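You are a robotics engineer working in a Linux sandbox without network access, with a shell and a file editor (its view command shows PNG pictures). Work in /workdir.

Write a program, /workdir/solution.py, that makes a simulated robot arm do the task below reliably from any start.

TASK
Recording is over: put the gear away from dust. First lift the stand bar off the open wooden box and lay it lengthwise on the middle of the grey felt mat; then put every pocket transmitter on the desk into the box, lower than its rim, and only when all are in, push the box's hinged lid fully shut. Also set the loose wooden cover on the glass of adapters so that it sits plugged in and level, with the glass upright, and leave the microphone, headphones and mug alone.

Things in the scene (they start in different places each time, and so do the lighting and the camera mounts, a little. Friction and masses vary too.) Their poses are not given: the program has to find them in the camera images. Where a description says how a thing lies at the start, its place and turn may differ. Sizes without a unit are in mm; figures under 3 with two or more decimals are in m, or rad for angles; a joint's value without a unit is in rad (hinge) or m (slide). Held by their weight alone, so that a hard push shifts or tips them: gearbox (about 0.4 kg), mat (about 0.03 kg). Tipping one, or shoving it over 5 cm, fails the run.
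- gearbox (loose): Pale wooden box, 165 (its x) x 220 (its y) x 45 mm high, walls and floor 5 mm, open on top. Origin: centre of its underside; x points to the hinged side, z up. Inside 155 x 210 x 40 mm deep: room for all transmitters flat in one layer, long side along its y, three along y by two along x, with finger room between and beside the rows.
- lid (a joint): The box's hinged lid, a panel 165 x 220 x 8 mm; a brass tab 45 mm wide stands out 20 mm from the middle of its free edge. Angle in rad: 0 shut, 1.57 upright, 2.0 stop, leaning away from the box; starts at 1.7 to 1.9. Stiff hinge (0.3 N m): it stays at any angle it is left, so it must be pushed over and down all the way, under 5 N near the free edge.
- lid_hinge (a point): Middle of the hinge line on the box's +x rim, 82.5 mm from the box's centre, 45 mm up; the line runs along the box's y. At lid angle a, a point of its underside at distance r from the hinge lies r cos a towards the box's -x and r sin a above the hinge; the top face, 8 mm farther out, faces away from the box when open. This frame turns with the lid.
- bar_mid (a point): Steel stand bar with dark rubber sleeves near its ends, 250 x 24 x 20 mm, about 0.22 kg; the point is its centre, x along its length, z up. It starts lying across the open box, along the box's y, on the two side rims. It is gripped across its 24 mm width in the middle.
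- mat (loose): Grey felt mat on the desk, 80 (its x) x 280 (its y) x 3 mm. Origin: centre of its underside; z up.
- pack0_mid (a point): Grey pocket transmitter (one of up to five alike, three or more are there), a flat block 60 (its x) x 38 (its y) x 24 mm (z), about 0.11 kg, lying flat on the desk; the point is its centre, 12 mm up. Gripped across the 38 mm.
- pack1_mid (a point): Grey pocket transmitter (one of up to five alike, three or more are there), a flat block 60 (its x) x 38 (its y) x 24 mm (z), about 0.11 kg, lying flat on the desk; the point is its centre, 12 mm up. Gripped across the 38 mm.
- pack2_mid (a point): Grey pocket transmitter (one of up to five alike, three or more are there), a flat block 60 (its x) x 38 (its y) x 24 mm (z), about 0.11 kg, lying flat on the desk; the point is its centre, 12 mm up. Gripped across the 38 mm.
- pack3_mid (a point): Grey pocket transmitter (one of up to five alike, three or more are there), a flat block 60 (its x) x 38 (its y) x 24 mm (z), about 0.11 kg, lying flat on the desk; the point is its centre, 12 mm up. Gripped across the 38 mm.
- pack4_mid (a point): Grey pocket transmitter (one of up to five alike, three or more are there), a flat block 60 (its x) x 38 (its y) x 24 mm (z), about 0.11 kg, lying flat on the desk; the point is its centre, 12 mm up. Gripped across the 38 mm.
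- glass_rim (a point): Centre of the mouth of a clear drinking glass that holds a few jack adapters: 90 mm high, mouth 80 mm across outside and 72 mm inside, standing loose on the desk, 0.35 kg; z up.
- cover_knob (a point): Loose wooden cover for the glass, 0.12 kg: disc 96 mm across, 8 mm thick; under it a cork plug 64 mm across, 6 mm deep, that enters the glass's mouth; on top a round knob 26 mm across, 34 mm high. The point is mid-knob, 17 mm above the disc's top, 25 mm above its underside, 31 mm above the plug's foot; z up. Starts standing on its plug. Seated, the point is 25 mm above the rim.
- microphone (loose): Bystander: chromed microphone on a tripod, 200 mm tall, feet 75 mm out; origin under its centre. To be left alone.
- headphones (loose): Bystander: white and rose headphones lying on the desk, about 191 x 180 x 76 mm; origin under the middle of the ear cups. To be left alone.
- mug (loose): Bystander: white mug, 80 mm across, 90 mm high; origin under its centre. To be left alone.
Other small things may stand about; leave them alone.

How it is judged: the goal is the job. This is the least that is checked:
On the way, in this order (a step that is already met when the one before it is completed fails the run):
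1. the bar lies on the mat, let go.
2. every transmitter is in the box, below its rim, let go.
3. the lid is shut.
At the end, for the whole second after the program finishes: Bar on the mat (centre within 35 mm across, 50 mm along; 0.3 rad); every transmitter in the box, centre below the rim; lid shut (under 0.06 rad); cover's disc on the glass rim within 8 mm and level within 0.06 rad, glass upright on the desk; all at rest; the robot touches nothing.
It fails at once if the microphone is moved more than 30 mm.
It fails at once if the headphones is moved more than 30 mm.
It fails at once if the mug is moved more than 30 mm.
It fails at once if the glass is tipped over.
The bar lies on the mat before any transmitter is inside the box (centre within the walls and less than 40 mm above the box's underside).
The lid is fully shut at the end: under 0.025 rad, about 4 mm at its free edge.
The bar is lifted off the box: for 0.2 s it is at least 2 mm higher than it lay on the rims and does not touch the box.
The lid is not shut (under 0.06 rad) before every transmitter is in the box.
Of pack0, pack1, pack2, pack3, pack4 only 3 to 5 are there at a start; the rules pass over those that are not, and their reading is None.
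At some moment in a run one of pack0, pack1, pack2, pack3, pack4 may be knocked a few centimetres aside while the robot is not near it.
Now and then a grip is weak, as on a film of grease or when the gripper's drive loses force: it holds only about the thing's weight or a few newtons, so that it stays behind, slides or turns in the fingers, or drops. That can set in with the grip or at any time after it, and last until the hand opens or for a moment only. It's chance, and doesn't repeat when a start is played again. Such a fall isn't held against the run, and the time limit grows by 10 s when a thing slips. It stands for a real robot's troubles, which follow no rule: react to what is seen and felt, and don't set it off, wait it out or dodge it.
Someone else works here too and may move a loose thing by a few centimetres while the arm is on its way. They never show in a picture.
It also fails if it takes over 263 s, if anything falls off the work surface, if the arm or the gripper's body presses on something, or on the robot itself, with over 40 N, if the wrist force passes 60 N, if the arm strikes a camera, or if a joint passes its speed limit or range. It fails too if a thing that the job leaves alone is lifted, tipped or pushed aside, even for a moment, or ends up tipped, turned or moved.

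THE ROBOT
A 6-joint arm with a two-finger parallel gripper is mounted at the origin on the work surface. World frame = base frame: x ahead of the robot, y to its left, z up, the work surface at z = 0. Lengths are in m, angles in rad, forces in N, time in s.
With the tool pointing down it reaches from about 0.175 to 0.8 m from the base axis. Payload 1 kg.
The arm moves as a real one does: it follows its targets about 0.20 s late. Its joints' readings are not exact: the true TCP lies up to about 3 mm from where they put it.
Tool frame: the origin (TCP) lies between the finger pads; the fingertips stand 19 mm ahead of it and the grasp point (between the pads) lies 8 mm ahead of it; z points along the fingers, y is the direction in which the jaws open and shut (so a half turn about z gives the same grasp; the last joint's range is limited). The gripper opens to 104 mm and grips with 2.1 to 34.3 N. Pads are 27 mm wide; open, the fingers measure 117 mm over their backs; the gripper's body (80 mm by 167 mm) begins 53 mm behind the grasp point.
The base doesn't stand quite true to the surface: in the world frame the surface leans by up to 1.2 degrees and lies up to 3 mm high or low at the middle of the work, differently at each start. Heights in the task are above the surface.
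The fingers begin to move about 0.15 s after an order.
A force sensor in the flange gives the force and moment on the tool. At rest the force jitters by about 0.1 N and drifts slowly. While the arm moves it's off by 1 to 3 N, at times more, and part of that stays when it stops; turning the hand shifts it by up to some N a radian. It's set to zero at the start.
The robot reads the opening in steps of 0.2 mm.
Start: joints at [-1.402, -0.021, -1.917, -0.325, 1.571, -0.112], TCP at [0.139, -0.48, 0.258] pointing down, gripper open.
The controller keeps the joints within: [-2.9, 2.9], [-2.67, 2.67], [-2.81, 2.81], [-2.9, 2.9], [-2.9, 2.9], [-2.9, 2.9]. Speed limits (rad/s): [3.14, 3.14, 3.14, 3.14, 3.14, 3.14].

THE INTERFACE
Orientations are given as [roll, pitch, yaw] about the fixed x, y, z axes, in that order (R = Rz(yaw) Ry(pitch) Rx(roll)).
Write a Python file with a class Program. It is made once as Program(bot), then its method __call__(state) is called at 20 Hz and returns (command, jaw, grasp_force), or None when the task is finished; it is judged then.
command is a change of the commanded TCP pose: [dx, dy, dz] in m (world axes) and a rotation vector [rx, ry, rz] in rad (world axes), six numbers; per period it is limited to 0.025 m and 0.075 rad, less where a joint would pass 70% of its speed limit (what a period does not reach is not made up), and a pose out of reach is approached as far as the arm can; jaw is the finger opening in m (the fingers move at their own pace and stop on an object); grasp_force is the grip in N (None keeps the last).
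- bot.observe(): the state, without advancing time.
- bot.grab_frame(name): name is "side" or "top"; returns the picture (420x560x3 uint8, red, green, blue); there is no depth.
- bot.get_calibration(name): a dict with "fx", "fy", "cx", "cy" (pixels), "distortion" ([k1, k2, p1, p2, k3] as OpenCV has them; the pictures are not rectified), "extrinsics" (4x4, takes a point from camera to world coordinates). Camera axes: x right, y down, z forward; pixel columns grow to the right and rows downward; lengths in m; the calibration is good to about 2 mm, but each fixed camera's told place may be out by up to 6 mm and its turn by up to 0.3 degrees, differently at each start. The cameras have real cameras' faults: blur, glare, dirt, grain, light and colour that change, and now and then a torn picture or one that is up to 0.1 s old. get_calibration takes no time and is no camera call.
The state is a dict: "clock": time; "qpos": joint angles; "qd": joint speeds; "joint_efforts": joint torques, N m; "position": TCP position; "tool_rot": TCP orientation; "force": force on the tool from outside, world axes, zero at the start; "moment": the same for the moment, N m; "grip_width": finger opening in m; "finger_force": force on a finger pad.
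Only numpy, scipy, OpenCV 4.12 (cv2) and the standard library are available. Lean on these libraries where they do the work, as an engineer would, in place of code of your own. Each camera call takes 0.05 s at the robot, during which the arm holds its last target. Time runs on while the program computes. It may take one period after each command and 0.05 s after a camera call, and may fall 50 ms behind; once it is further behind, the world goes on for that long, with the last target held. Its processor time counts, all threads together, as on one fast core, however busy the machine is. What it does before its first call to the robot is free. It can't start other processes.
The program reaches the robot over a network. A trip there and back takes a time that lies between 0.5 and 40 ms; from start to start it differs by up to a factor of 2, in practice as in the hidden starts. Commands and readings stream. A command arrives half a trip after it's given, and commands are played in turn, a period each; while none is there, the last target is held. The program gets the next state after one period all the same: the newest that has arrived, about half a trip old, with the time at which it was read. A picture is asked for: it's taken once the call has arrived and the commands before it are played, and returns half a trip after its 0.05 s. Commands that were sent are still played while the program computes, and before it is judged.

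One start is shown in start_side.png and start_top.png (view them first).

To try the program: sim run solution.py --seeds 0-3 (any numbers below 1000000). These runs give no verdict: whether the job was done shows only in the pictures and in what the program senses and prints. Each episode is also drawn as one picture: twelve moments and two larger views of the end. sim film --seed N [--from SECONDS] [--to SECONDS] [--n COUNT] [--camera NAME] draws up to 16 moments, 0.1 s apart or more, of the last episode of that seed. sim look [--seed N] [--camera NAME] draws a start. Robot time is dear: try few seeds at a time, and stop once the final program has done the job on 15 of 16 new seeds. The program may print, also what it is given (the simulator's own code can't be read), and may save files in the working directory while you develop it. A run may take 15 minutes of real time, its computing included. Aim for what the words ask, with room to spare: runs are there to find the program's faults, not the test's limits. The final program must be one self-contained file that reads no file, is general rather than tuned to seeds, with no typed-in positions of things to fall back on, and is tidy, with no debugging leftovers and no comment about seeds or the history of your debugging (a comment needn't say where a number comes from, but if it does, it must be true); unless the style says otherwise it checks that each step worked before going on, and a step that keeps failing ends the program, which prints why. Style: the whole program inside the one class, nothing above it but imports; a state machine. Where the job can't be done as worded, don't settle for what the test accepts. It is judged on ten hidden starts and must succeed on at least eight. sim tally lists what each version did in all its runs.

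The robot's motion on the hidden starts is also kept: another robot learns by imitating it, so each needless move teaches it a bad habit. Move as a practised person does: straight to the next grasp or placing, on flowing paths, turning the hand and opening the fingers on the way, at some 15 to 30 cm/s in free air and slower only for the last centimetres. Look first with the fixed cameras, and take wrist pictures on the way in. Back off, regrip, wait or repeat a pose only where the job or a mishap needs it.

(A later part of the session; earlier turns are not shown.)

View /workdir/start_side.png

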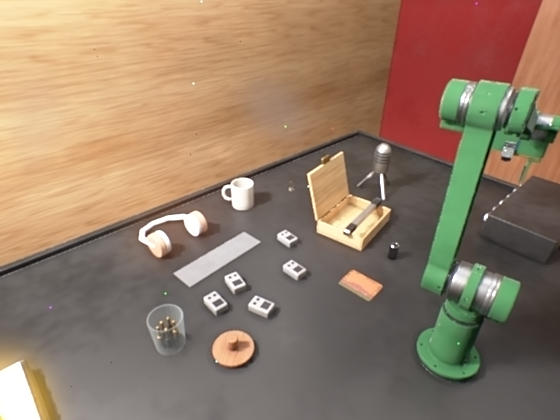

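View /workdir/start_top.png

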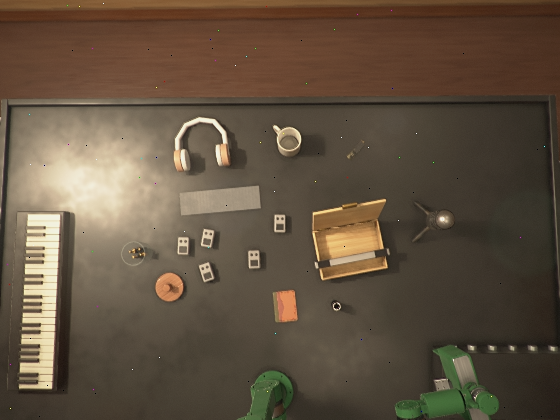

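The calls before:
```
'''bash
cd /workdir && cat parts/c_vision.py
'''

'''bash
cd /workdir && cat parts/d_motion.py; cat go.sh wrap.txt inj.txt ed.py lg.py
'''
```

```text

    # ------------------------------------------------------------------ geometry

    @staticmethod
    def about_z(angle):
        c, s = np.cos(angle), np.sin(angle)
        return np.array([[c, -s, 0.0], [s, c, 0.0], [0.0, 0.0, 1.0]])

    @staticmethod
    def turn(rotvec):
        return cv2.Rodrigues(np.asarray(rotvec, float))[0]

    @staticmethod
    def wrap(angle, period=2 * np.pi):
        return (angle + period / 2) % period - period / 2

    @staticmethod
    def corners(low, high):
        return np.array(list(itertools.product(*zip(low, high))))

    @staticmethod
    def rectangle(x, y, length, width, z):
        return np.array([[x + i * length / 2, y + j * width / 2, z] for i, j in ((1, 1), (-1, 1), (-1, -1), (1, -1))])

    @staticmethod
    def circle(radius, z, x=0.0, y=0.0, count=40):
        a = np.arange(count) * 2 * np.pi / count
        return np.c_[x + radius * np.cos(a), y + radius * np.sin(a), np.full(count, z)]

    def new_thing(self, kind, x=0.0, y=0.0, yaw=0.0, z=0.0):
        """`pos` is the middle of the underside; `marks` are its edges as last seen by each camera."""
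        return SimpleNamespace(kind=kind, size=self.SIZE.get(kind), pos=np.array([x, y, z]), yaw=yaw, pitch=0.0,
                               lid=1.8, face_up=True, score=0.0, marks={})

    def axes(self, thing):
        return self.about_z(thing.yaw) @ self.turn([0, thing.pitch, 0])

    def from_thing(self, thing, points):
        return np.asarray(points) @ self.axes(thing).T + thing.pos

    def into_thing(self, thing, points):
        return (np.asarray(points) - thing.pos) @ self.axes(thing)

    def to_world(self, points):
        return (points - self.WORK_CENTRE) @ self.desk_axes.T + self.desk_centre

    def to_desk(self, points):
        return (points - self.desk_centre) @ self.desk_axes + self.WORK_CENTRE

    def lid_frame(self, angle):
        """Hinge point and axes (out to the free edge, along the hinge, out of the top face) in the box's frame."""
        c, s = np.cos(angle), np.sin(angle)
        length, _, height = self.SIZE["box"]
        return np.array([length / 2, 0, height]), np.array([[-c, 0, s], [0, 1, 0], [s, 0, c]])

    # ------------------------------------------------------------------ cameras

    def start_cameras(self):
        """The calibration vector: shift and turn of each camera, then the desk's height and lean."""
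        self.cameras = {}
        for index, name in enumerate(("top", "side")):
            told = self.bot.get_calibration(name)
            self.cameras[name] = SimpleNamespace(
                name=name, column=6 * index, told=np.array(told["extrinsics"], float),
                matrix=np.array([[told["fx"], 0, told["cx"]], [0, told["fy"], told["cy"]], [0, 0, 1.0]]),
                distortion=np.array(told["distortion"], float))
        spread = np.array(([0.003] * 3 + [0.0025] * 3) * 2 + [0.0025, 0.012, 0.012])
        self.information = np.diag(spread ** -2.0)
        self.set_calibration(np.zeros(15))

    def set_calibration(self, values):
        self.calibration = values
        for cam in self.cameras.values():
            own = values[cam.column:cam.column + 6]
            cam.eye = cam.told[:3, 3] + own[:3]
            cam.axes = self.turn(own[3:]) @ cam.told[:3, :3]
            cam.rvec, cam.tvec = cv2.Rodrigues(cam.axes.T)[0], -cam.axes.T @ cam.eye
        self.desk_centre = self.WORK_CENTRE + [0, 0, values[12]]
        self.desk_axes = self.turn([values[13], values[14], 0])

    @staticmethod
    def project(cam, points):
        """Pixels of world points, and their derivatives by the points."""
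        pixels, jacobian = cv2.projectPoints(np.ascontiguousarray(points), cam.rvec, cam.tvec,
                                             cam.matrix, cam.distortion)
        return pixels[:, 0], jacobian[:, 3:6].reshape(-1, 2, 3) @ cam.axes.T

    def look(self, names=("top", "side"), frames=1):
        views = []
        for name in names:
            picture = sum(self.bot.grab_frame(name).astype(np.float32) for _ in range(frames)) / frames
            views.append(self.new_view(self.cameras[name], picture, [self.state, self.bot.observe()]))
        return views

    def new_view(self, cam, picture, states):
        """A picture with masks of what the robot leaves free, and the arm alone, in all of the states."""
        past_arm, past_hand = np.ones((2, *picture.shape[:2]), np.uint8)
        for state in states:
            tcp, tool = state["position"], Rotation.from_euler("xyz", state["tool_rot"]).as_matrix()
            for a, b, radius in self.arm_links(state["qpos"], tcp, tool):
                ends = np.array([a, b])
                depth = max(((ends - cam.eye) @ cam.axes[:, 2]).mean(), 0.2)
                pixels = np.clip(self.project(cam, ends)[0], -2000, 2000).astype(int)
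                cv2.line(past_arm, pixels[0], pixels[1], 0, int(2 * (radius + 0.012) * cam.matrix[0, 0] / depth))
            for low, high in self.hand_parts(state["grip_width"]):
                corners = self.corners(np.subtract(low, 0.004), np.add(high, 0.004))
                pixels = self.project(cam, corners @ tool.T + tcp)[0]
                cv2.fillConvexPoly(past_hand, cv2.convexHull(np.round(pixels).astype(np.int32)), 0)
        return SimpleNamespace(cam=cam, picture=picture, free=past_arm & past_hand, past_arm=past_arm,
                               tcp=tcp, tool=tool, channels={})

    def channel(self, view, name):
        """A colour mix of the picture, in units of the slope that its grain makes."""
        if name not in view.channels:
            image = cv2.transform(view.picture, np.array([self.CHANNELS[name]], np.float32))
            image = cv2.GaussianBlur(image, (0, 0), 0.7 if name in ("grey", "white") else 0.9)
            grain = np.median(np.abs(image[2::4, ::4] - image[:-2:4, ::4])) / 2
            view.channels[name] = image / np.float32(grain + 0.1 + 0.003 * view.picture[::8, ::8].mean())
        return view.channels[name]

    def hand_parts(self, opening):
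        inner, outer = opening / 2, opening / 2 + self.FINGER
        return [self.PALM, self.HAND_CAMERA,
                ((-self.PAD, inner, -0.060), (self.PAD, outer, self.TIP)),
                ((-self.PAD, -outer, -0.060), (self.PAD, -inner, self.TIP))]

    def arm_links(self, joints, tcp, tool):
        """The arm as (end, end, radius) rods in the world."""
        out, left, up = self.about_z(joints[0]).T
        upper, fore = joints[1], joints[1] - joints[2]
        shoulder = self.SHOULDER * up + self.SIDEWAYS * left
        elbow = shoulder + self.UPPER_ARM * (np.sin(upper) * out + np.cos(upper) * up)
        wrist = elbow + self.FOREARM * (np.sin(fore) * out + np.cos(fore) * up)
        head = tcp - self.TOOL * tool[:, 2]
        return [(np.zeros(3), self.SHOULDER * up, 0.06), (shoulder, elbow, 0.05),
                (elbow + 0.03 * left, elbow - 0.03 * left, 0.05), (elbow - 0.025 * left, wrist - 0.025 * left, 0.03),
                (wrist, wrist - 0.06 * left, 0.034), (wrist, head, 0.028),
                (head + 0.025 * tool[:, 2], head - 0.035 * tool[:, 2], 0.026)]

    # ------------------------------------------------------------------ edge models

    @staticmethod
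    def from_eye(points, eye, z):
        """Where the rays from the eye through the points meet the level z."""
        return eye[:2] + (points[:, :2] - eye[:2]) * ((eye[2] - z) / (eye[2] - points[:, 2:]))

    def silhouette(self, points, eye):
        return points[cv2.convexHull(self.from_eye(points, eye, 0).astype(np.float32), returnPoints=False)[:, 0]]

    @staticmethod
    def along(loop, spacing):
        """Points on a closed polygon, clear of its corners, and the directions of its sides there."""
        sides = np.roll(loop, -1, 0) - loop
        lengths = np.linalg.norm(sides, axis=1)
        counts = np.maximum(1, (lengths / spacing).astype(int))
        side = np.repeat(np.arange(len(loop)), counts)
        share = (np.arange(len(side)) - (np.cumsum(counts) - counts)[side] + 1) / (counts[side] + 1)
        return loop[side] + sides[side] * share[:, None], (sides / lengths[:, None])[side]

    def edges(self, thing, cam):
        """(channel, points, directions, on the lid) in the thing's frame; the brighter side is on the left."""
        eye = self.into_thing(thing, self.to_desk(cam.eye))
        length, width, height = thing.size
        block = self.corners((-length / 2, -width / 2, 0), (length / 2, width / 2, height))
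        top = self.rectangle(0, 0, length, width, height)
        spacing = 0.006
        if thing.kind == "box":
            return self.box_edges(thing, block, eye)
        if thing.kind == "mat":
            loops, spacing = [("white", top)], 0.01
        elif thing.kind == "pack":
            loops = [("white", top)]
            if thing.face_up:
                loops.append(("white", self.rectangle(-0.012, 0, 0.021, 0.025, height)[::-1]))
                loops += [("white", self.circle(0.0045, height, 0.016, y, 4)[::-1]) for y in (-0.008, 0.008)]
        elif thing.kind == "bar":
            # What stands out depends on what it lies on: the dark desk, the pale mat or the wood.
            steel = [("white", self.rectangle(0, 0, 0.150, width, height))]
            sleeves = [("grey", self.rectangle(x, 0, 0.040, width, height)[::-1]) for x in (-0.095, 0.095)]
            if thing.pos[2] < 0.002:
                loops = steel + [("white", self.rectangle(x, 0, 0.010, width, height)) for x in (-0.12, 0.12)]
            elif thing.pos[2] < 0.01:
                loops = sleeves
            elif np.hypot(*eye[:2]) > 0.6 * eye[2]:                      # seen aslant, the steel is dark too
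                loops = [("wood", self.silhouette(block, eye)[::-1])]
            else:
                loops = steel + sleeves + [("warm", self.silhouette(block, eye)[::-1])]
        elif thing.kind == "cover":
            loops = [("wood", self.circle(width / 2, height))]
        elif thing.kind == "glass":
            body = np.r_[self.circle(0.034, 0), self.circle(width / 2, height)]
            points, directions = self.along(self.silhouette(body, eye), spacing)
            low = points[:, 2] < height - 0.005
            return [("grey", points[low], directions[low], False),
                    ("grey", *self.along(self.circle(0.0415, height + 0.001), spacing), False),
                    ("grey", *self.along(self.circle(0.0345, height + 0.001)[::-1], spacing), False)]
        else:
            body = np.r_[self.circle(width / 2, 0), self.circle(width / 2, height)]
            loops = [("white", self.silhouette(body, eye))]
        return [(name, *self.along(loop, spacing), False) for name, loop in loops]

    def box_edges(self, box, block, eye):
        """The outline of box and lid together."""
        hinge, lid_axes = self.lid_frame(box.lid)
        length, width, _ = box.size
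        lid = hinge + self.corners((0, -width / 2, 0), (length, width / 2, self.LID_THICKNESS)) @ lid_axes
        loops, parts = [self.silhouette(block, eye), self.silhouette(lid, eye)], []
        margin = -0.004 if box.lid > 0.2 else 0.0005
        for on_lid in (False, True):
            points, directions = self.along(loops[on_lid], 0.01)
            other = self.from_eye(loops[not on_lid], eye, 0).astype(np.float32)
            outside = [cv2.pointPolygonTest(other, p, True) < margin for p in self.from_eye(points, eye, 0)]
            if any(outside):
                parts.append(("wood", points[outside], directions[outside], on_lid))
        return parts

    # ------------------------------------------------------------------ searching and fitting

    def overhead(self, view, image, origin, shape, cell, z):
        """The picture redrawn on the level z: columns along the desk's x, rows along its y."""
        cam = view.cam
        plane = cam.axes.T @ np.c_[self.desk_axes[:, :2] * cell, self.to_world(np.r_[origin, z]) - cam.eye]
        maps = cv2.initUndistortRectifyMap(cam.matrix, cam.distortion, np.linalg.inv(plane), np.eye(3),
                                           tuple(shape), cv2.CV_32FC1)
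        return cv2.remap(image, *maps, cv2.INTER_LINEAR)

    def match(self, thing, views, half, yaws, cell=0.003):
        """Share of the thing's edges that the views confirm, for each yaw and each place within `half` of it."""
        steps = np.ceil(np.broadcast_to(half, 2) / cell).astype(int)
        level = thing.pos[2] + thing.size[2]
        trial, total, weight = copy.copy(thing), 0.0, 0.0
        for view in views:
            eye = self.to_desk(view.cam.eye)
            models = []
            for trial.yaw in yaws:
                axes, model = self.axes(trial), {}
                for name, points, directions, _ in self.edges(trial, view.cam):
                    points = points @ axes.T + trial.pos
                    spots = self.from_eye(points, eye, level)
                    ahead = self.from_eye(points + 0.001 * directions @ axes.T, eye, level) - spots
                    inward = ahead[:, ::-1] * [-1, 1] / np.linalg.norm(ahead, axis=1)[:, None]
                    model.setdefault(name, []).append(np.c_[np.round((spots - thing.pos[:2]) / cell), inward])
                models.append({name: np.concatenate(rows) for name, rows in model.items()})
            spots = np.concatenate([rows[:, :2] for model in models for rows in model.values()]).astype(int)
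            low, extent = spots.min(0), np.ptp(spots, axis=0) + 1
            grid = (thing.pos[:2] + (low - steps) * cell, extent + 2 * steps, cell, level)
            free = cv2.erode(self.overhead(view, view.free, *grid), None).astype(np.float32)
            slopes = {}
            for name in models[0]:
                image = self.overhead(view, self.channel(view, name), *grid)
                gx, gy = cv2.Sobel(image, -1, 1, 0, scale=0.125), cv2.Sobel(image, -1, 0, 1, scale=0.125)
                gain = free / np.sqrt(gx * gx + gy * gy + 9)
                slopes[name] = gx * gain, gy * gain
            scores = np.array([sum(self.shifted_sum(slopes[name], rows[:, :2] - low, rows[:, 2:], 2 * steps + 1)
                                   for name, rows in model.items()) / sum(map(len, model.values())) for model in models])
            some = spots[::1 + len(spots) // 50] - low
            total = total + scores
            weight = weight + self.shifted_sum([free], some, np.ones((len(some), 1)), 2 * steps + 1) / len(some)
        return total / np.maximum(weight, 0.7)

    @staticmethod
    def shifted_sum(images, spots, gains, shape):
        """Correlation of images with a kernel that is zero but for a few spots."""
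        width, height = shape
        total = np.zeros((height, width), np.float32)
        for (x, y), spot_gains in zip(spots.astype(int).tolist(), gains.tolist()):
            for image, gain in zip(images, spot_gains):
                cv2.scaleAdd(image[y:y + height, x:x + width], gain, total, total)
        return total
< truncated lines 270-339 >
...nes(len(points))]
            rows.append(block)
            errors.append(marks.places - (pixels * marks.normals).sum(1))
            weights.append(marks.weights)
        if not rows:
            return
        rows, errors, weights = map(np.concatenate, (rows, errors, weights))
        left = errors
        for scale in (5.0, 1.5, 0.7, 0.5, 0.5):
            weighted = rows.T * (weights / (1 + (left / scale) ** 2) ** 2 / 0.7 ** 2)
            normal = weighted @ rows + prior
            step = np.linalg.solve(normal, weighted @ errors)
            left = errors - rows @ step
        agree = np.split(weights * (np.abs(left) < 0.8), np.cumsum([len(m.weights) for m in thing.marks.values()])[:-1])
        for marks, good in zip(thing.marks.values(), agree):
            marks.support = good.mean()
        thing.misfit = weights @ np.minimum(left ** 2, 1) + step @ prior @ step
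        if not is_hand:
            thing.pos = thing.pos + [step[15], step[16], 0]
            thing.yaw, thing.lid = thing.yaw + step[17], thing.lid + step[18]
        if learn:
            self.information = normal[:15, :15] - normal[:15, 15:] @ np.linalg.solve(normal[15:, 15:], normal[15:, :15])
            self.set_calibration(self.calibration + step[:15])

    def fit(self, thing, views, learn=False):
        """Snap a roughly placed thing to its edges in each view, then join the views."""
        marks = {}
        for view in views:
            single = copy.copy(thing)
            for reach in (2.5, 1.5):
                single.marks = {view.cam.name: self.mark(single, view, reach)}
                self.adjust(single)
            seen = single.marks[view.cam.name]
            if seen.support > 0.2 and seen.support > 0.3 * seen.visible:
                marks.update(single.marks)
        thing.marks = marks
        self.adjust(thing, learn and len(marks) > 1)
        return bool(marks)

    def sight_hand(self, views):
        """Correct the calibration from the resting hand: the green palm's outline and the grey plate on top of it."""
        hand = self.new_thing("hand")
        thickness, length, top, bottom, inset = self.PALM_SEEN
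        bevel = 0.004
        outline = np.concatenate([self.rectangle(0, 0, thickness - a, length - b, z) for z in (top, bottom)
                                  for a, b in ((2 * bevel, 0), (0, 2 * bevel))])
        plate = self.rectangle(0, 0, thickness - 2 * inset, length - 2 * inset, top)
        for view in views:
            loops = self.silhouette(outline @ view.tool.T + view.tcp, view.cam.eye), plate @ view.tool.T + view.tcp
            points, directions = map(np.concatenate, zip(*(self.along(loop, 0.007) for loop in loops)))
            normals, places, weights, _ = self.measure(view, view.past_arm, "green", points, directions, 3.5)
            if weights.mean() > 0.2:
                hand.marks[view.cam.name] = SimpleNamespace(points=points, swing=0 * points, lid=hand.lid,
                                                            normals=normals, places=places, weights=weights)
        self.adjust(hand, learn=True)
        self.refresh_poses()
        return hand

    def refresh_poses(self):
        """Bring all things up to date with the calibration."""
        for thing in self.things():
            self.adjust(thing)

    # ------------------------------------------------------------------ finding and following things

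    def search(self, kind, views, yaws=(0.0,), cell=0.004, count=1):
        return self.candidates(self.new_thing(kind, *self.WORK_CENTRE[:2]), views, self.WORK_HALF, yaws, cell, count)

    def align_cameras_on(self, thing, views):
        """Fit a large thing while the cameras may still disagree: each first finds it for itself."""
        for view in views:
            single = self.candidates(thing, [view], 0.025, thing.yaw + np.linspace(-0.08, 0.08, 5))[0]
            self.fit(single, [view])
            thing.marks.update(single.marks)
        self.adjust(thing, learn=True)
        thing.score = self.candidates(thing, views, 0.003, [thing.yaw])[0].score
        return thing

    def find_mat(self, views):
        return self.align_cameras_on(self.search("mat", views[:1], np.arange(-1.5, 1.6, 0.15), 0.007)[0], views)

    def find_box(self, views):
        """The open box, hinge on the far side.  Its outline changes across the picture, so search strip by strip."""
        rough, found = [], []
        for y, lid in itertools.product((-0.4, 0.0, 0.4), (1.75, 1.85)):
            trial = self.new_thing("box", self.WORK_CENTRE[0], y)
            trial.lid = lid
            rough += self.candidates(trial, views[:1], (0.3, 0.2), np.arange(-0.6, 0.65, 0.15), 0.007)
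        for trial in sorted(rough, key=lambda thing: -thing.score)[:3]:
            for trial.lid in np.linspace(1.7, 1.9, 4):
                found += self.candidates(trial, views, 0.04, trial.yaw + np.linspace(-0.08, 0.08, 3), 0.004)
        return self.align_cameras_on(max(found, key=lambda thing: thing.score), views)

    def find_lid(self, views):
        """Take the lid angle whose outline the views confirm best."""
        found = []
        for self.box.lid in np.arange(0, 2.01, 0.08):
            found += self.candidates(self.box, views, 0.004, [self.box.yaw])
        self.box.lid = max(found, key=lambda thing: thing.score).lid

    def whiteness(self, vessel, views):
        """How much brighter a vessel is than the desk around it: much for china, little for glass."""
        total = 0.0
        for view in views:
            patch = self.overhead(view, view.picture, vessel.pos[:2] - 0.09, (37, 37), 0.005, 0.05).mean(2) + 1
            total += np.log(np.median(patch[12:25, 12:25]) / np.percentile(patch, 30))
        return total

    def find_glass_and_mug(self, views):
        """The two are of one size, so the mug is told by its whiteness first."""
        mug = max(self.search("mug", views, count=3), key=lambda mug: mug.score * self.whiteness(mug, views))
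        rims = self.search("glass", views, cell=0.003, count=6)
        others = [mug, self.cover, *self.packs]
        glass = max(rims, key=lambda rim: rim.score * all(self.distance(rim, other) > 0.05 for other in others))
        self.fit(glass, views, learn=True)
        return glass, mug

    def find_packs(self, views, known):
        """Transmitters lying face up on the open desk, apart from the known ones."""
        packs = []
        for pack in self.search("pack", views, np.arange(24) * np.pi / 12, count=self.MOST_PACKS + 1):
            new = all(self.distance(pack, other) > 0.035 for other in known) and not self.over(pack, self.box, -0.015)
            score = pack.score
            if new and 0.4 < score < 0.6:                       # glare or dirt may hide it from one camera
                score = max(self.candidates(pack, [view], 0.004, pack.yaw + np.linspace(-0.12, 0.12, 3))[0].score
                            for view in views) - 0.18
            if new and score > 0.6 and self.fit(pack, views, learn=not known):
                packs.append(pack)
        return packs

    def over(self, thing, base, inset):
        """Whether the thing's centre is at least `inset` inside the base's outline."""
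        return (np.abs(self.into_thing(base, thing.pos)[:2]) < np.array(base.size[:2]) / 2 - inset).all()

    @staticmethod
    def distance(one, other):
        return np.linalg.norm(one.pos[:2] - other.pos[:2])

    def taken(self, candidate, thing):
        """Whether a candidate for a transmitter is another, known one."""
        return thing.kind == "pack" and any(
            self.distance(candidate, pack) < 0.03 and abs(candidate.pos[2] - pack.pos[2]) < 0.015
            for pack in self.packs if pack is not thing)

    def in_view(self, thing, views):
        """The share of the thing that the robot leaves free, summed over the views."""
        share = 0.0
        for view in views:
            points = np.concatenate([part[1] for part in self.edges(thing, view.cam)])
            pixels = self.project(view.cam, self.to_world(self.from_thing(thing, points)))[0]
            share += cv2.remap(view.free, pixels[None].astype(np.float32), None, cv2.INTER_NEAREST).mean()
        return share

    def locate(self, thing, views, refit=False):
        """Look for a thing within a few centimetres of its place: "same", "moved", "hidden" or "missing", and where."""
        share = self.in_view(thing, views)
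        if share < 0.5:
            return "hidden", None
        step, few, many = self.TURNS.get(thing.kind, (0, 0, 0))
        in_place = self.candidates(thing, views, 0.003, [thing.yaw])[0].score
        for half, count in ((0.04, few), (0.07, many)):
            found = self.candidates(thing, views, half, thing.yaw + step * np.arange(-count, count + 1), count=3)
            best = max(found, key=lambda other: other.score * (not self.taken(other, thing)))
            shadowed = thing.kind == "bar" and self.on_mat()        # there its shadow matches almost as well
            if not refit and in_place > max(0.6 * self.SURE[thing.kind], best.score - (0.25 if shadowed else 0.06)):
                return "same", None
            if best.score > self.SURE[thing.kind] and not self.taken(best, thing) and self.fit(best, views):
                shift = self.distance(best, thing) + abs(best.yaw - thing.yaw) * max(thing.size) / 3 * (step > 0)
                return ("moved", best) if refit or shift > 0.004 else ("same", None)
        return "missing" if share > 0.8 else "hidden", None

    def track(self, thing, views, refit=False):
        """Locate a thing, and move it and what lies on or in it to where it is seen."""
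        seen, found = self.locate(thing, views, refit)
        if found:
            riders = [other for other in [self.bar, *self.packs] if thing.kind in ("box", "mat")
                      and other.pos[2] > 0.002 and self.over(other, thing, 0) and not (self.held and other is self.job)]
            for rider in riders:
                rider.pos = self.from_thing(found, self.into_thing(thing, rider.pos))
                rider.yaw, rider.marks = rider.yaw + found.yaw - thing.yaw, {}
            vars(thing).update(vars(found))
        return seen

    def find_again(self, thing, views, near, half, least):
        """Search round a place for a thing that fell: on each face, and at each height where something can carry it."""
        length, width, height = size = self.SIZE[thing.kind]
        if thing.kind == "pack":
            yaws, levels = np.arange(24) * np.pi / 12, (0.005, 0.0, 0.014, 0.022, 0.029, 0.045)
            shapes = [(size, True, yaws, levels), (size, False, yaws[:12], levels),
                      ((length, height, width), False, yaws[:12], levels)]
        elif thing.kind == "bar":
            shapes = [(size, True, np.arange(40) * np.pi / 40, [z]) for z in (0.0, 0.003, 0.035)]
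        elif thing.kind == "cover":
            shapes = [(size, True, [thing.yaw], levels) for levels in ((0.0, 0.008, 0.016), (0.086,))]
        else:
            shapes = [(size, True, thing.yaw + np.arange(-6, 7) * 0.06 * (thing.kind != "glass"), [0.0])]
        found = []
        for (size, face_up, yaws, levels), view in itertools.product(shapes, views):
            trial, eye = self.new_thing(thing.kind, *near[:2], z=levels[0]), self.to_desk(view.cam.eye)
            trial.size, trial.face_up, trial.lid = size, face_up, thing.lid
            for rough in self.candidates(trial, [view], half, yaws, 0.004, self.MOST_PACKS + 1):
                turns = rough.yaw + np.ptp(yaws[:2]) * np.array([0, -0.5, 0.5])
                top = rough.pos + [0, 0, size[2]]
                for z in levels:
                    if thing.kind == "bar":
                        self.rest_bar(rough)
                        z = rough.pos[2]
                    rough.pos = np.r_[self.from_eye(top[None], eye, z + size[2])[0], z]
                    other = self.candidates(rough, views, 0.012, turns)[0]
                    if not self.taken(other, thing) and self.can_rest(other, thing):
                        other.score -= 0.2 * (not face_up) + 0.5 * z
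                        found.append(other)
        best = max(found, key=lambda other: other.score, default=None)
        if best: print('DBG again', round(best.score, 2), best.face_up, best.size, best.pos.round(3), round(best.yaw, 2), round(best.pitch, 2))
        if best is None or best.score < least or not self.fit(best, views):
            return False
        vars(thing).update(vars(best))
        return True

    def heights_under(self, points, without):
        """How high the things reach at each of these places on the desk."""
        heights = np.zeros(len(points))
        for thing in [self.box, self.mat, self.bar, self.glass, *self.packs]:
            if thing is not without:
                inset = (np.array(thing.size[:2]) / 2 - np.abs(self.into_thing(thing, points)[:, :2])).min(1)
                top = np.full(len(points), thing.pos[2] + thing.size[2])
                if thing is self.box:
                    top = top + self.LID_THICKNESS if thing.lid < 0.1 else np.where(inset > self.WALL, self.WALL, top)
                heights = np.maximum(heights, top * (inset > 0))
        return heights

    def can_rest(self, candidate, thing):
        """Whether the candidate's height lies between the lowest and the highest of what is under it."""
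        if thing.kind not in ("pack", "cover"):
            return True
        half = np.array([*candidate.size[:2], 0]) * (0.45 if thing.kind == "pack" else 0.3)
        heights = self.heights_under(self.from_thing(candidate, self.skin(-half, half, 0.004)), thing)
        return heights.min() - 0.0045 <= candidate.pos[2] <= heights.max() + 0.003

    def find_in_hand(self, thing, views):
        """See where a held cover is, allowing for its knob to have slid down in the fingers."""
        if thing is not self.cover:
            return False
        found = []
        for drop in np.arange(0, 0.025, 0.002):
            trial = copy.copy(thing)
            trial.pos = thing.pos - [0, 0, drop]
            trial = self.candidates(trial, views, 0.012, [thing.yaw])[0]
            if self.fit(trial, views) and len(trial.marks) == len(views):
                found.append(trial)
        if found:
            vars(thing).update(vars(min(found, key=lambda trial: trial.misfit)))
        return bool(found)

    def rest_bar(self, bar):
        """Give a fallen bar the height and slope at which the things under it carry it."""
        along = np.linspace(-0.5, 0.5, 100) * bar.size[0]
        line = bar.pos + along[:, None] * self.about_z(bar.yaw)[:, 0]
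        heights = self.heights_under(line, self.bar)
        slopes = np.array(sorted(np.linspace(-0.4, 0.4, 41), key=abs))
        middles = (heights - slopes[:, None] * along).max(1)
        best = (middles + 0.003 * np.abs(slopes)).argmin()
        bar.pos[2], bar.pitch = middles[best], -np.arctan(slopes[best])
```

```text

    # ------------------------------------------------------------------ room

    def solids(self, without=None):
        """Obstacles as (centre, axes, half sizes, whether a cylinder)."""
        box, axes = self.box, self.axes(self.box)
        length, width, height = box.size
        solids = []
        for side in (-0.5, 0.5):
            solids += [(self.from_thing(box, [side * (length - self.WALL), 0, height / 2]), axes,
                        np.array([self.WALL, width, height]) / 2, False),
                       (self.from_thing(box, [0, side * (width - self.WALL), height / 2]), axes,
                        np.array([length, self.WALL, height]) / 2, False)]
        hinge, lid_axes = self.lid_frame(box.lid)
        for middle, reach, across in ((length / 2, length, width), (length + 0.01, 0.02, 0.045)):      # lid and tab, padded
            solids.append((self.from_thing(box, hinge + np.array([middle, 0, self.LID_THICKNESS / 2]) @ lid_axes),
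                           axes @ lid_axes.T, np.array([reach, across, self.LID_THICKNESS + 0.01]) / 2, False))
        for thing in [self.bar, self.glass, self.cover, self.mug, *self.packs, *self.unseen_obstacles]:
            if thing is not without:
                solids.append((self.from_thing(thing, [0, 0, thing.size[2] / 2]), self.axes(thing),
                               np.array(thing.size) / 2, thing.kind in ("glass", "cover", "mug")))
        if without is not self.cover:
            solids.append((self.cover.pos + [0, 0, self.KNOB_TOP / 2], np.eye(3),
                           np.array([self.KNOB_WIDTH, self.KNOB_WIDTH, self.KNOB_TOP]) / 2, True))
        return solids

    def room_for_headphones(self, thing, gap):
        """The headphones are not looked for; the hand stays above their height behind the farthest things."""
        half = np.array([0.05, 0.1, 0.038])
        return thing.pos * [1, 1, 0] + [gap + half[0], 0, half[2]], np.eye(3), half, False

    @staticmethod
    def skin(low, high, spacing):
        """Points on the faces of a block."""
        grids = np.meshgrid(*(np.linspace(a, b, 2 + int((b - a) / spacing)) for a, b in zip(low, high)))
        points = np.stack(grids, -1).reshape(-1, 3)
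        return points[((points == low) | (points == high)).any(1)]

    def hand_points(self, opening):
        """Points on the hand, and on what it holds, in the tool frame."""
        (palm_low, palm_high), camera, *fingers = self.hand_parts(opening)
        parts = [self.skin(palm_low, (*palm_high[:2], camera[1][2]), 0.025), self.skin(*camera, 0.025)]
        parts += [self.skin(*finger, 0.015) for finger in fingers]
        if self.held:
            length, width, height = self.job.size
            if self.job is self.cover:
                points = np.r_[self.circle(width / 2, self.PLUG_DEPTH, count=16), self.circle(0.032, 0, count=12)]
            else:
                points = self.skin((-length / 2, -width / 2, 0), (length / 2, width / 2, height), 0.02)
            parts.append(points @ self.held.axes.T + self.held.offset)
        return np.concatenate(parts)

    def wrist_points(self, poses):
        """For each pose: where the last two joint axes cross, the wrist's pitch joint, and that joint's axis."""
        down = self.tool_axes(poses)[:, :, 2]
        head = poses[:, :3] - self.TOOL * down
        swing = np.arctan2(head[:, 1], head[:, 0]) - np.arcsin(self.SIDEWAYS / np.hypot(head[:, 0], head[:, 1]))
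        left = np.c_[-np.sin(swing), np.cos(swing), 0 * swing]
        back = np.cross(left, down)
        return head, head + self.WRIST * back / np.linalg.norm(back, axis=1)[:, None], left

    def stretch(self, poses):
        """Distance from shoulder to wrist, as a share of the straight arm's."""
        _, wrist, left = self.wrist_points(poses)
        span = np.linalg.norm(wrist - self.SIDEWAYS * left - [0, 0, self.SHOULDER], axis=1)
        return span / (self.UPPER_ARM + self.FOREARM)

    def room(self, poses, points, solids):
        """Least distance of hand and wrist from the solids over the poses; negative where they overlap."""
        hand = (points @ self.tool_axes(poses).transpose(0, 2, 1) + poses[:, None, :3]).reshape(-1, 3)
        head, wrist, left = self.wrist_points(poses)
        balls = np.concatenate([head + share * (wrist - head) for share in np.linspace(0, 1, 6)]
                               + [wrist - 0.06 * left, head + [0, 0, 0.035], head - [0, 0, 0.025]])
        cloud, radii = np.r_[hand, balls].T.copy(), np.r_[np.zeros(len(hand)), np.full(len(balls), 0.03)]
        low, high, least = cloud.min(1) - 0.05, cloud.max(1) + 0.05, 0.05
        for centre, axes, half, is_round in solids:
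            extent = np.abs(axes) @ half
            if (centre + extent < low).any() or (centre - extent > high).any():
                continue
            local = np.abs(axes.T @ cloud - (centre @ axes)[:, None])
            if is_round:
                local[0], local[1] = np.hypot(local[0], local[1]), 0
            local -= half[:, None]
            gaps = np.sqrt((np.maximum(local, 0) ** 2).sum(0)) + np.minimum(local.max(0), 0)
            least = min(least, (gaps - radii).min())
        return least

    @staticmethod
    def roomiest(options, merit, enough):
        """The first option whose merit is enough, or else the best."""
        best, best_merit = None, -np.inf
        for option in options:
            value = merit(option)
            if value >= enough:
                return option
            if value > best_merit:
                best, best_merit = option, value
        return best

    # ------------------------------------------------------------------ planning

    @staticmethod
    def tool_axes(poses):
        return Rotation.from_euler("ZYX", poses[..., 3:] + [0, 0, np.pi]).as_matrix()

    def pose_of(self, position, tool):
        """The pose with the yaw that the last joint reaches from the middle of its range."""
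        yaw, pitch, roll = Rotation.from_matrix(tool * [1, -1, -1]).as_euler("ZYX")
        bearing = np.arctan2(position[1], position[0]) - 0.1
        return np.r_[position, bearing + self.wrap(yaw - bearing), pitch, roll]

    def feasible(self, pose):
        bearing = np.arctan2(pose[1], pose[0]) - 0.1
        return abs(pose[3] - bearing) < 2.6 and self.stretch(pose[None])[0] < 0.975

    def plan_grasp(self, thing):
        """The plainest grasp that leaves room; options are (cost, turn, lean, shift in the tool frame, width, opening)."""
        length, width, _ = thing.size
        tips, enough, options = 0.007, 0.01, []
        if thing is self.cover:
            tips, enough = 0.022, 0.02
            options = [(0.002 * abs(turn), turn - thing.yaw, 0.0, (0, 0), self.KNOB_WIDTH, 0.06)
                       for turn in np.arange(-7, 8) * 0.25]
        elif thing is self.bar:
            # Close to the lid, the hand stands off and the closing fingers draw the bar towards it.
            enough = 0.0065
            options = [(0.05 * abs(off), turn, 0.0, (0, off), width, min(width + 0.032 + 2 * abs(off), self.WIDEST))
                       for turn in (0, np.pi) for off in np.arange(-5, 6) * 0.006]
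        else:
            for turn, lean, slide, gap in itertools.product(np.arange(4) * np.pi / 2, (0, -0.25, 0.25),
                                                            (0, -0.008, 0.008), (0.026, 0.014)):
                across = np.cos(turn) ** 2 > 0.5
                cost = 0.002 * (not across) + 0.008 * abs(lean) + 0.1 * abs(slide) + 0.15 * (0.026 - gap)
                span = width if across else length
                options.append((cost, turn, lean, (slide * (1 if across else 0.5), 0), span, span + gap))
        grasps, yaw_now = [], self.commanded_pose()[3]
        for cost, turn, lean, shift, span, opening in options:
            level = self.axes(thing) @ self.about_z(turn) * [1, -1, -1]
            tool = level @ self.turn([0, lean, 0])
            position = self.from_thing(thing, [0, 0, tips]) + level[:, :2] @ shift - self.TIP * tool[:, 2]
            pose = self.pose_of(position, tool)
            turning = abs(pose[3] - yaw_now) + (thing.kind == "pack") * abs(pose[3] - self.box.yaw)
            grasps.append(SimpleNamespace(pose=pose, width=span, opening=opening, cost=cost + 0.001 * turning))
        solids, best = self.solids(without=thing), None
        if thing.pos[0] > self.mat.pos[0] and not self.over(thing, self.box, -0.02):
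            solids.append(self.room_for_headphones(thing, 0.055))
        for grasp in sorted(grasps, key=lambda grasp: grasp.cost):
            if best and enough - grasp.cost <= best.merit:
                break
            way_in = grasp.pose + np.outer([0, 0.05, 0.1, 0.15], [0, 0, 1, 0, 0, 0])
            room = self.room(way_in, self.hand_points(grasp.opening), solids) if self.feasible(grasp.pose) else -1
            grasp.merit = min(room, enough) - grasp.cost
            if best is None or grasp.merit > best.merit:
                best = grasp
        return best

    def pose_for(self, position, axes):
        """The pose that gives the held thing this place and these axes."""
        tool = axes @ self.held.axes.T
        return self.pose_of(position - tool @ self.held.offset, tool)

    def plan_placing(self, thing):
        pose = self.commanded_pose()
        if thing is self.cover:
            axes = self.tool_axes(pose) @ self.held.axes
            position = self.glass.pos + [0, 0, self.glass.size[2] - self.PLUG_DEPTH]
            return self.pose_for(position, self.about_z(np.arctan2(axes[1, 0], axes[0, 0])))
        solids = self.solids(without=thing)
        if thing is self.bar:
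            options, enough = self.places_on_mat(pose[3]), 0.008
            solids.append(self.room_for_headphones(self.mat, 0.06))
        else:
            options, enough = self.places_in_box(), 0.006
        points = self.hand_points(self.held.width + 0.007)

        def merit(option):
            way_in = option + np.outer([0, 0.04], [0, 0, 1, 0, 0, 0])
            return self.room(way_in, points, solids) if self.feasible(option) else -1
        best = self.roomiest(options, merit, enough)
        if merit(best) < enough: print('DBG plan', thing.kind, best.round(3).tolist(), round(merit(best) * 1000, 1))
        return best if thing is self.bar or merit(best) > -0.002 else None

    def places_on_mat(self, yaw_now):
        """From the mat's very middle with an upright hand, to a little aside with the hand leaning back."""
        mat_axes = self.about_z(self.wrap(self.mat.yaw, np.pi))
        ends = [mat_axes @ self.about_z(turn) for turn in (-np.pi / 2, np.pi / 2)]
        ends.sort(key=lambda axes: abs(self.pose_for(self.mat.pos, axes)[3] - yaw_now))
        options = itertools.product((0, 0.1, 0.2, 0.3), (0, -0.008), (0, -0.012, 0.012))
        options = sorted(options, key=lambda option: option[0] + 20 * abs(option[1]) + 15 * abs(option[2]))
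        for axes in ends:
            for lean, across, along in options:
                position = self.mat.pos + mat_axes @ [across, along, self.mat.size[2] + np.sin(lean) * self.bar.size[1] / 2]
                yield self.pose_for(position, self.turn(-lean * mat_axes[:, 1]) @ axes)

    def places_in_box(self):
        """Two rows with the jaws along the hinge, which keeps the wide palm off the lid; then any free spot.

        The row at the hinge comes first, since its weight steadies the box when the lid is drawn over."""
        lengthwise = abs(self.held.axes[1, 0]) > 0.7
        spots = list(self.PLACES_IN_BOX[::-1] if lengthwise else self.PLACES_IN_BOX)
        spots += itertools.product((0.036, -0.036, 0.0), np.linspace(-0.066, 0.066, 13))
        turns = [self.about_z(self.box.yaw + turn + lengthwise * np.pi / 2) for turn in (0, np.pi)]
        for x, y in spots:
            poses = [self.pose_for(self.from_thing(self.box, [x, y, self.WALL]), axes) for axes in turns]
            yield min(poses, key=lambda pose: abs(self.wrap(pose[3] - self.box.yaw)))

    def lid_pose(self, angle, lean, opening):
        """The pose with the far finger's tip on the lid's top face, and the hand leaning away by `lean`."""
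        hinge, lid_axes = self.lid_frame(angle)
        tip = self.from_thing(self.box, hinge + np.array([self.box.size[0] - 0.02, 0, self.LID_THICKNESS]) @ lid_axes)
        leaning = self.axes(self.box) @ self.turn([0, lean, 0])
        tool = leaning @ self.about_z(-np.pi / 2) * [1, -1, -1]
        return self.pose_of(tip - leaning @ [opening / 2, 0, -self.TIP], tool)

    def plan_lid(self):
        """Poses that swing the pinched lid past upright, and poses that push it down from there with one finger."""
        lid, shares = self.box.lid, np.linspace(0, 1, 30)
        if lid < 1.35:
            return np.zeros((0, 6)), np.array([self.lid_pose((lid + 0.1) * (1 - s), 0, self.LID_OPENING) for s in shares])
        leaning, pinching = np.clip(1 - shares / 0.7, 0, 1) ** 1.5, np.clip(1 - shares / 0.15, 0, 1)
        openings = self.LID_OPENING - (self.LID_OPENING - self.LID_THICKNESS) * pinching
        for let_go in (1.1, 1.17, 1.24, 1.3):               # near the base the arm cannot fold far enough for the first
            push = np.array([self.lid_pose(let_go * (1 - share), (let_go - np.pi / 2) * lean, opening)
                             for share, lean, opening in zip(shares, leaning, openings)])
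            if self.stretch(push).min() > 0.25:
                break
        swing = np.array([self.lid_pose(a, a - np.pi / 2, self.LID_THICKNESS) for a in np.linspace(lid, let_go, 24)])
        # At the edge of the arm's reach the hand starts more upright, and the closing fingers raise the lid to it.
        while len(swing) > 10 and self.stretch(swing[:1] + [0, 0, 0.06, 0, 0, 0])[0] > 0.975:
            swing = swing[1:]
        return swing, push

    def plan_route(self, goal, rise, opening):
        """Straight up until free, one arc round or over the obstacles, and straight down by `rise` to the goal."""
        start, up = self.commanded_pose(), np.array([0, 0, 1.0, 0, 0, 0])
        solids = self.solids(without=self.job if self.held else None)
        points = self.hand_points(opening)
        lowest = (points @ self.tool_axes(start)[2]).min() + start[2]
        lift = self.roomiest((0.0, 0.015, 0.03, 0.045, 0.06), lambda z: min(
            self.room((start + z * up)[None], points, solids), lowest + z - 0.005), 0.014)
        first, last = start + lift * up, goal + rise * up
        across = np.cross(goal[:3] - start[:3], up[:3])
        span = np.linalg.norm(across)
        if lift == 0 and span < 0.06:
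            last[2] = min(last[2], max(first[2], goal[2]))
        basis = BSpline([0] * 5 + [1] * 5, np.eye(5), 4)(np.linspace(0, 1, 61))
        swerves = [np.zeros(3)] + [size * np.array(shape) for size in (0.12, -0.12, 0.25, -0.25, 0.45, -0.45)
                                   for shape in ((0, 1, 0), (0.5, 0.7, 0), (0, 0.7, 0.5))]
        rising, curves = lift > 0 or last[2] > first[2] + 0.02, []
        for extra, swerve in itertools.product((0.0, 0.03, 0.07, 0.12, 0.2), swerves):
            bow = min(0.04, 0.2 * span) + extra
            middle = np.array([first, (first + last) / 2, last])
            middle[:, :3] += np.outer(swerve, across / max(span, 0.1))
            middle[:, 2] = max(first[2] + (bow if rising else extra), last[2] + bow * (rise > 0))
            if not rising:
                middle[0, 2] = first[2] + extra
            ends = np.array([first + 0.5 * extra * rising * up, last + 0.5 * extra * (rise > 0) * up])
            curve = basis @ np.r_[ends[:1], middle, ends[1:]]
            if np.hypot(curve[:, 0], curve[:, 1]).min() > 0.24:
                legs = np.linspace(first, ends[0], 7)[:-1], np.linspace(ends[1], last, 7)[1:]
                curves.append(np.r_[[start], legs[0], curve, legs[1], [goal]])
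        curves.sort(key=lambda curve: np.linalg.norm(np.diff(curve[:, :3], axis=0), axis=1).sum())
        enough = min(0.018, self.room(np.array([first, last]), points, solids) - 0.002)

        def merit(curve):
            stretch = self.stretch(curve)
            return self.room(curve[4:-3:3], points, solids) if 0.2 < stretch.min() and stretch.max() < 0.985 else -1
        route = self.roomiest(curves, merit, enough)
        if merit(route) < enough: print('DBG route', round(merit(route) * 1000), round(enough * 1000))
        return route[np.r_[True, np.abs(np.diff(route, axis=0)).max(1) > 1e-7]]

    # ------------------------------------------------------------------ moving

    def take_measured_pose(self, state):
        self.target = np.array(state["position"], float)
        self.target_tool = Rotation.from_euler("xyz", state["tool_rot"]).as_matrix()

    def commanded_pose(self):
        return self.pose_of(self.to_desk(self.target), self.desk_axes.T @ self.target_tool)

    def measured_pose(self):
        tool = Rotation.from_euler("xyz", self.state["tool_rot"]).as_matrix()
        return self.pose_of(self.to_desk(self.state["position"]), self.desk_axes.T @ tool)

    def command(self, pose):
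        move = self.to_world(pose[:3]) - self.target
        spin = Rotation.from_matrix(self.desk_axes @ self.tool_axes(pose) @ self.target_tool.T).as_rotvec()
        move *= min(1, 0.024 / max(np.linalg.norm(move), 1e-9))
        spin *= min(1, 0.07 / max(np.linalg.norm(spin), 1e-9))
        self.target, self.target_tool = self.target + move, self.turn(spin) @ self.target_tool
        return np.r_[move, spin], self.jaw, self.GRIP_FORCE

    def wait(self, periods):
        for _ in range(periods):
            yield np.zeros(6), self.jaw, self.GRIP_FORCE

    def fingers_at_rest(self):
        for _ in range(30):
            before = self.state["grip_width"]
            yield from self.wait(1)
            width = self.state["grip_width"]
            gripping = self.jaw < width and self.state["finger_force"] > 0.5 * self.GRIP_FORCE
            if abs(width - self.jaw) < 0.0015 or (gripping and abs(width - before) < 0.0005):
                return

    def timed(self, path, speed):
        """Distances along the path: of its poses, and of the commands, which slow down for bends and the end."""
        steps = np.diff(path, axis=0)
        elbow = np.abs(np.diff(2 * np.arccos(np.minimum(self.stretch(path), 1))))
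        wrist = np.linalg.norm(steps[:, 4:], axis=1) + 0.6 * elbow
        lengths = 1e-9 + np.max([np.linalg.norm(steps[:, :3], axis=1), np.maximum(elbow, wrist) * speed / 1.7,
                                 np.linalg.norm(steps[:, 3:], axis=1) * speed / self.TURN_SPEED], axis=0)
        knots = np.r_[0, np.cumsum(lengths)]
        bends = np.linalg.norm(np.diff(steps[:, :3] / lengths[:, None], axis=0), axis=1)
        radii = (lengths[1:] + lengths[:-1]) / 2 / (bends + 1e-9)
        limits = np.r_[speed, np.clip(np.sqrt(1.6 * radii), 0.08, speed), 0.025]
        ways, pace = [0.0], 0.0
        while ways[-1] < knots[-1]:
            allowed = (limits + 3.2 * (knots - ways[-1]))[knots > ways[-1]].min()
            pace = min(pace + self.ACCELERATION * self.PERIOD, allowed, speed)
            ways.append(min(ways[-1] + pace * self.PERIOD, knots[-1]))
        return knots, np.array(ways[1:])

    def travel(self, goal, rise, opening=None, check=None, to_touch=False):
        """Move to the goal, setting the fingers once they are free and calling `check` on the way in."""
        path = self.plan_route(goal, rise, max(opening or 0, self.state["grip_width"]))
        events = [(3, lambda: setattr(self, "jaw", opening))] if opening else []
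        if check:
            far = np.linalg.norm(path[:, :3] - goal[:3], axis=1) > rise + 0.015
            events.append((max(far.sum(), 3), check))
        return (yield from self.follow(path, events, to_touch))

    def lift(self, height):
        pose = self.commanded_pose()
        yield from self.follow(np.array([pose, pose + [0, 0, height, 0, 0, 0]]), guarded=False)

    def follow(self, path, events=(), to_touch=False, speed=SPEED, firm=False, guarded=True):
        """Play a path and let the arm catch up; with `to_touch` go on downwards until something is felt.

        Events are (index on the path, function).  The result is "arrived", "contact", "bump", "lost",
        "no contact", or what an event returned."""
        knots, ways = self.timed(path, speed)
        poses = np.array([np.interp(ways, knots, column) for column in path.T]).T
        tail = path[-1] - np.outer(np.arange(1, 31), [0, 0, 0.0007 * to_touch, 0, 0, 0])
        events, forces = list(events), []
        for index, pose in enumerate(np.r_[poses, tail]):
            way, extra = ways[min(index, len(ways) - 1)], index - len(ways)
            while events and way >= knots[events[0][0]]:
                outcome = events.pop(0)[1]()
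                if outcome:
                    return outcome
            yield self.command(pose)
            if self.held and self.state["grip_width"] < self.held.width - 0.008:
                return "lost"
            forces.append(np.r_[self.state["force"], self.state["moment"]])
            if guarded and len(forces) > 10:
                usual = np.median(forces[-14:-4], axis=0)
                change = (forces[-1] - usual)[:3]
                scale = 2.0 if firm else 1.0
                touched = to_touch and knots[-1] - way < 0.008 and change[2] > scale * self.TOUCH_FORCE
                if touched or np.linalg.norm(change) > scale * self.BUMP_FORCE:
                    yield from self.halt()
                    self.push = np.r_[self.state["force"], self.state["moment"]] - usual
                    return "contact" if change[2] > 0.7 * np.linalg.norm(change) else "bump"
            if extra >= 0 and not to_touch:
                if np.linalg.norm(self.state["position"] - self.to_world(path[-1, :3])) < 0.0025:
                    return "arrived"
                if extra == 14:                               # at rest off the goal: part of a step was not made
                    self.take_measured_pose(self.state)
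        return "no contact" if to_touch else "arrived"

    def halt(self):
        """Take back what the arm has not yet followed."""
        pose = self.measured_pose()
        while np.linalg.norm(self.target - self.to_world(pose[:3])) > 1e-6:
            yield self.command(pose)
cat parts/*.py > solution.py; cat solution.py wrap.txt $2 > dev.py; sim run dev.py --seeds $1

import pickle, time, os, traceback
Base = Program
class Rec:
    def __init__(s, bot, own): s.bot=bot; s.own=own
    def get_calibration(s,n): return s.bot.get_calibration(n)
    def observe(s): return s.bot.observe()
    def grab_frame(s,n):
        f=s.bot.grab_frame(n); s.own.frames.append((n,s.bot.observe(),f,s.own.calibration.copy(),s.own.snap())); return f
class Program(Base):
    def __init__(s, bot):
        s.frames=[]; s.log=[]; s.hands=[]; s.cal={n:bot.get_calibration(n) for n in('top','side')}
        Base.__init__(s, Rec(bot,s))
    def snap(s):
        return [copy.deepcopy(t) for t in s.things() if t is not None]
    def sight_hand(s, views):
        h=Base.sight_hand(s, views); s.hands.append(len(s.frames)); return h
    def inject(s, st, c): return c
    def __call__(s, st):
        t=time.process_time()
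        try: c=Base.__call__(s, st)
        except Exception: print(traceback.format_exc()); c=None
        if c is not None: c=s.inject(st,c)
        s.log.append((st,c,None if s.target is None else s.target.copy(),time.process_time()-t,s.job and s.job.kind,s.held is not None))
        if c is None:
            tag='%04d'%(int(abs(s.cal['top']['extrinsics'][0,3])*1e7)%10000)
            print('log',tag)
            s.frames=[(a,b,cv2.imencode('.jpg',f,[1,95,cv2.IMWRITE_JPEG_SAMPLING_FACTOR,cv2.IMWRITE_JPEG_SAMPLING_FACTOR_444])[1],d,e) for a,b,f,d,e in s.frames]
            pickle.dump(dict(log=s.log,frames=s.frames,cal=s.cal,hands=s.hands,end=s.snap(),calib=s.calibration),open('logs/%s.pkl'%tag,'wb'))
        return c

class Program(Program):
    """drops things at chosen moments by opening the fingers briefly"""
    def inject(s, st, c):
        if not hasattr(s,'plan'):
            s.plan=list(PLANS[int(abs(s.cal['top']['extrinsics'][0,3])*1e7)%len(PLANS)]); s.n=0; s.op=0; s.h=None; print('plan',s.plan)
        if s.held is not s.h: s.h=s.held; s.n=0
        s.n+=1
        if s.plan and s.held and s.job.kind==s.plan[0][0] and s.n==s.plan[0][1]:
            s.op=4; s.w=s.held.width; print('INJECT',round(st['clock'],1),s.plan.pop(0))
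        if s.op: s.op-=1; return c[0],s.w+.006,c[2]
        return c
PLANS=[[('bar',12),('pack',25),('cover',16)],[('bar',24),('pack',3),('pack',16)],[('pack',20),('pack',33),('cover',3)]]
def sub(f,*pairs):
    p='parts/'+{'a':'a_head','b':'b_states','c':'c_vision','d':'d_motion'}[f]+'.py'; s=open(p).read()
    for a,b in zip(pairs[::2],pairs[1::2]):
        assert a in s,a
        s=s.replace(a,b)
    open(p,'w').write(s)
def between(f,a,b,new):
    p='parts/'+{'a':'a_head','b':'b_states','c':'c_vision','d':'d_motion'}[f]+'.py'; s=open(p).read()
    i=s.index(a); j=s.index(b,i) if b else len(s)
    open(p,'w').write(s[:i]+new+s[j:])
from off import *
def rl(tag):
    D=pickle.load(open(f'logs/{tag}.pkl','rb'))
    D['frames']=[(a,b,f if f.ndim==3 else cv2.imdecode(f,1),d,e) for a,b,f,d,e in D['frames']]
    return D
def at(D,i):
    "program state and views at frame index list"
    P=Program(Bot(dict(cal=D['cal']))); P.start_cameras(); f=D['frames'][i[-1]]; P.set_calibration(f[3]); T=copy.deepcopy(f[4])
    if len(T)>=5: P.box,P.mat,P.bar,P.glass,P.cover=T[:5]; P.packs=T[5:]
    P.state=f[1]
    return P,[P.new_view(P.cameras[D['frames'][k][0]],D['frames'][k][2].astype(np.float32),[D['frames'][k][1]]) for k in i]
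def sheet(D,idx,name='s',f=2,cols=3):
    ims=[]
    for i in idx:
        P,(v,)=at(D,[i]); v.picture=v.picture*np.where(v.free,1,.7)[...,None]
        im=draw(P,v,[t for t in P.things() if t],f)[110*f:370*f,100*f:430*f].copy()
        cv2.putText(im,'%d %.1f'%(i,P.state['clock']),(5,20),0,.7,(255,255,0),2); ims.append(im)
    while len(ims)%cols: ims.append(ims[0]*0)
    cv2.imwrite(f'pics/{name}.png',np.vstack([np.hstack(ims[k:k+cols]) for k in range(0,len(ims),cols)])[...,::-1])
def trace(D,a,b):
    for st,c,tg,dt,job,held in D['log']:
        if a<=st['clock']<=b: print('%.2f'%st['clock'],(tg*1000).round(1),(st['position']*1000).round(1),st['force'].round(1),'w %.1f ff %.1f'%(st['grip_width']*1000,st['finger_force']),c and round(c[1],3),'cpu %.0f'%(dt*1000))
def frames(D): print([(i,f[0][0],round(f[1]['clock'],1)) for i,f in enumerate(D['frames'])])
```

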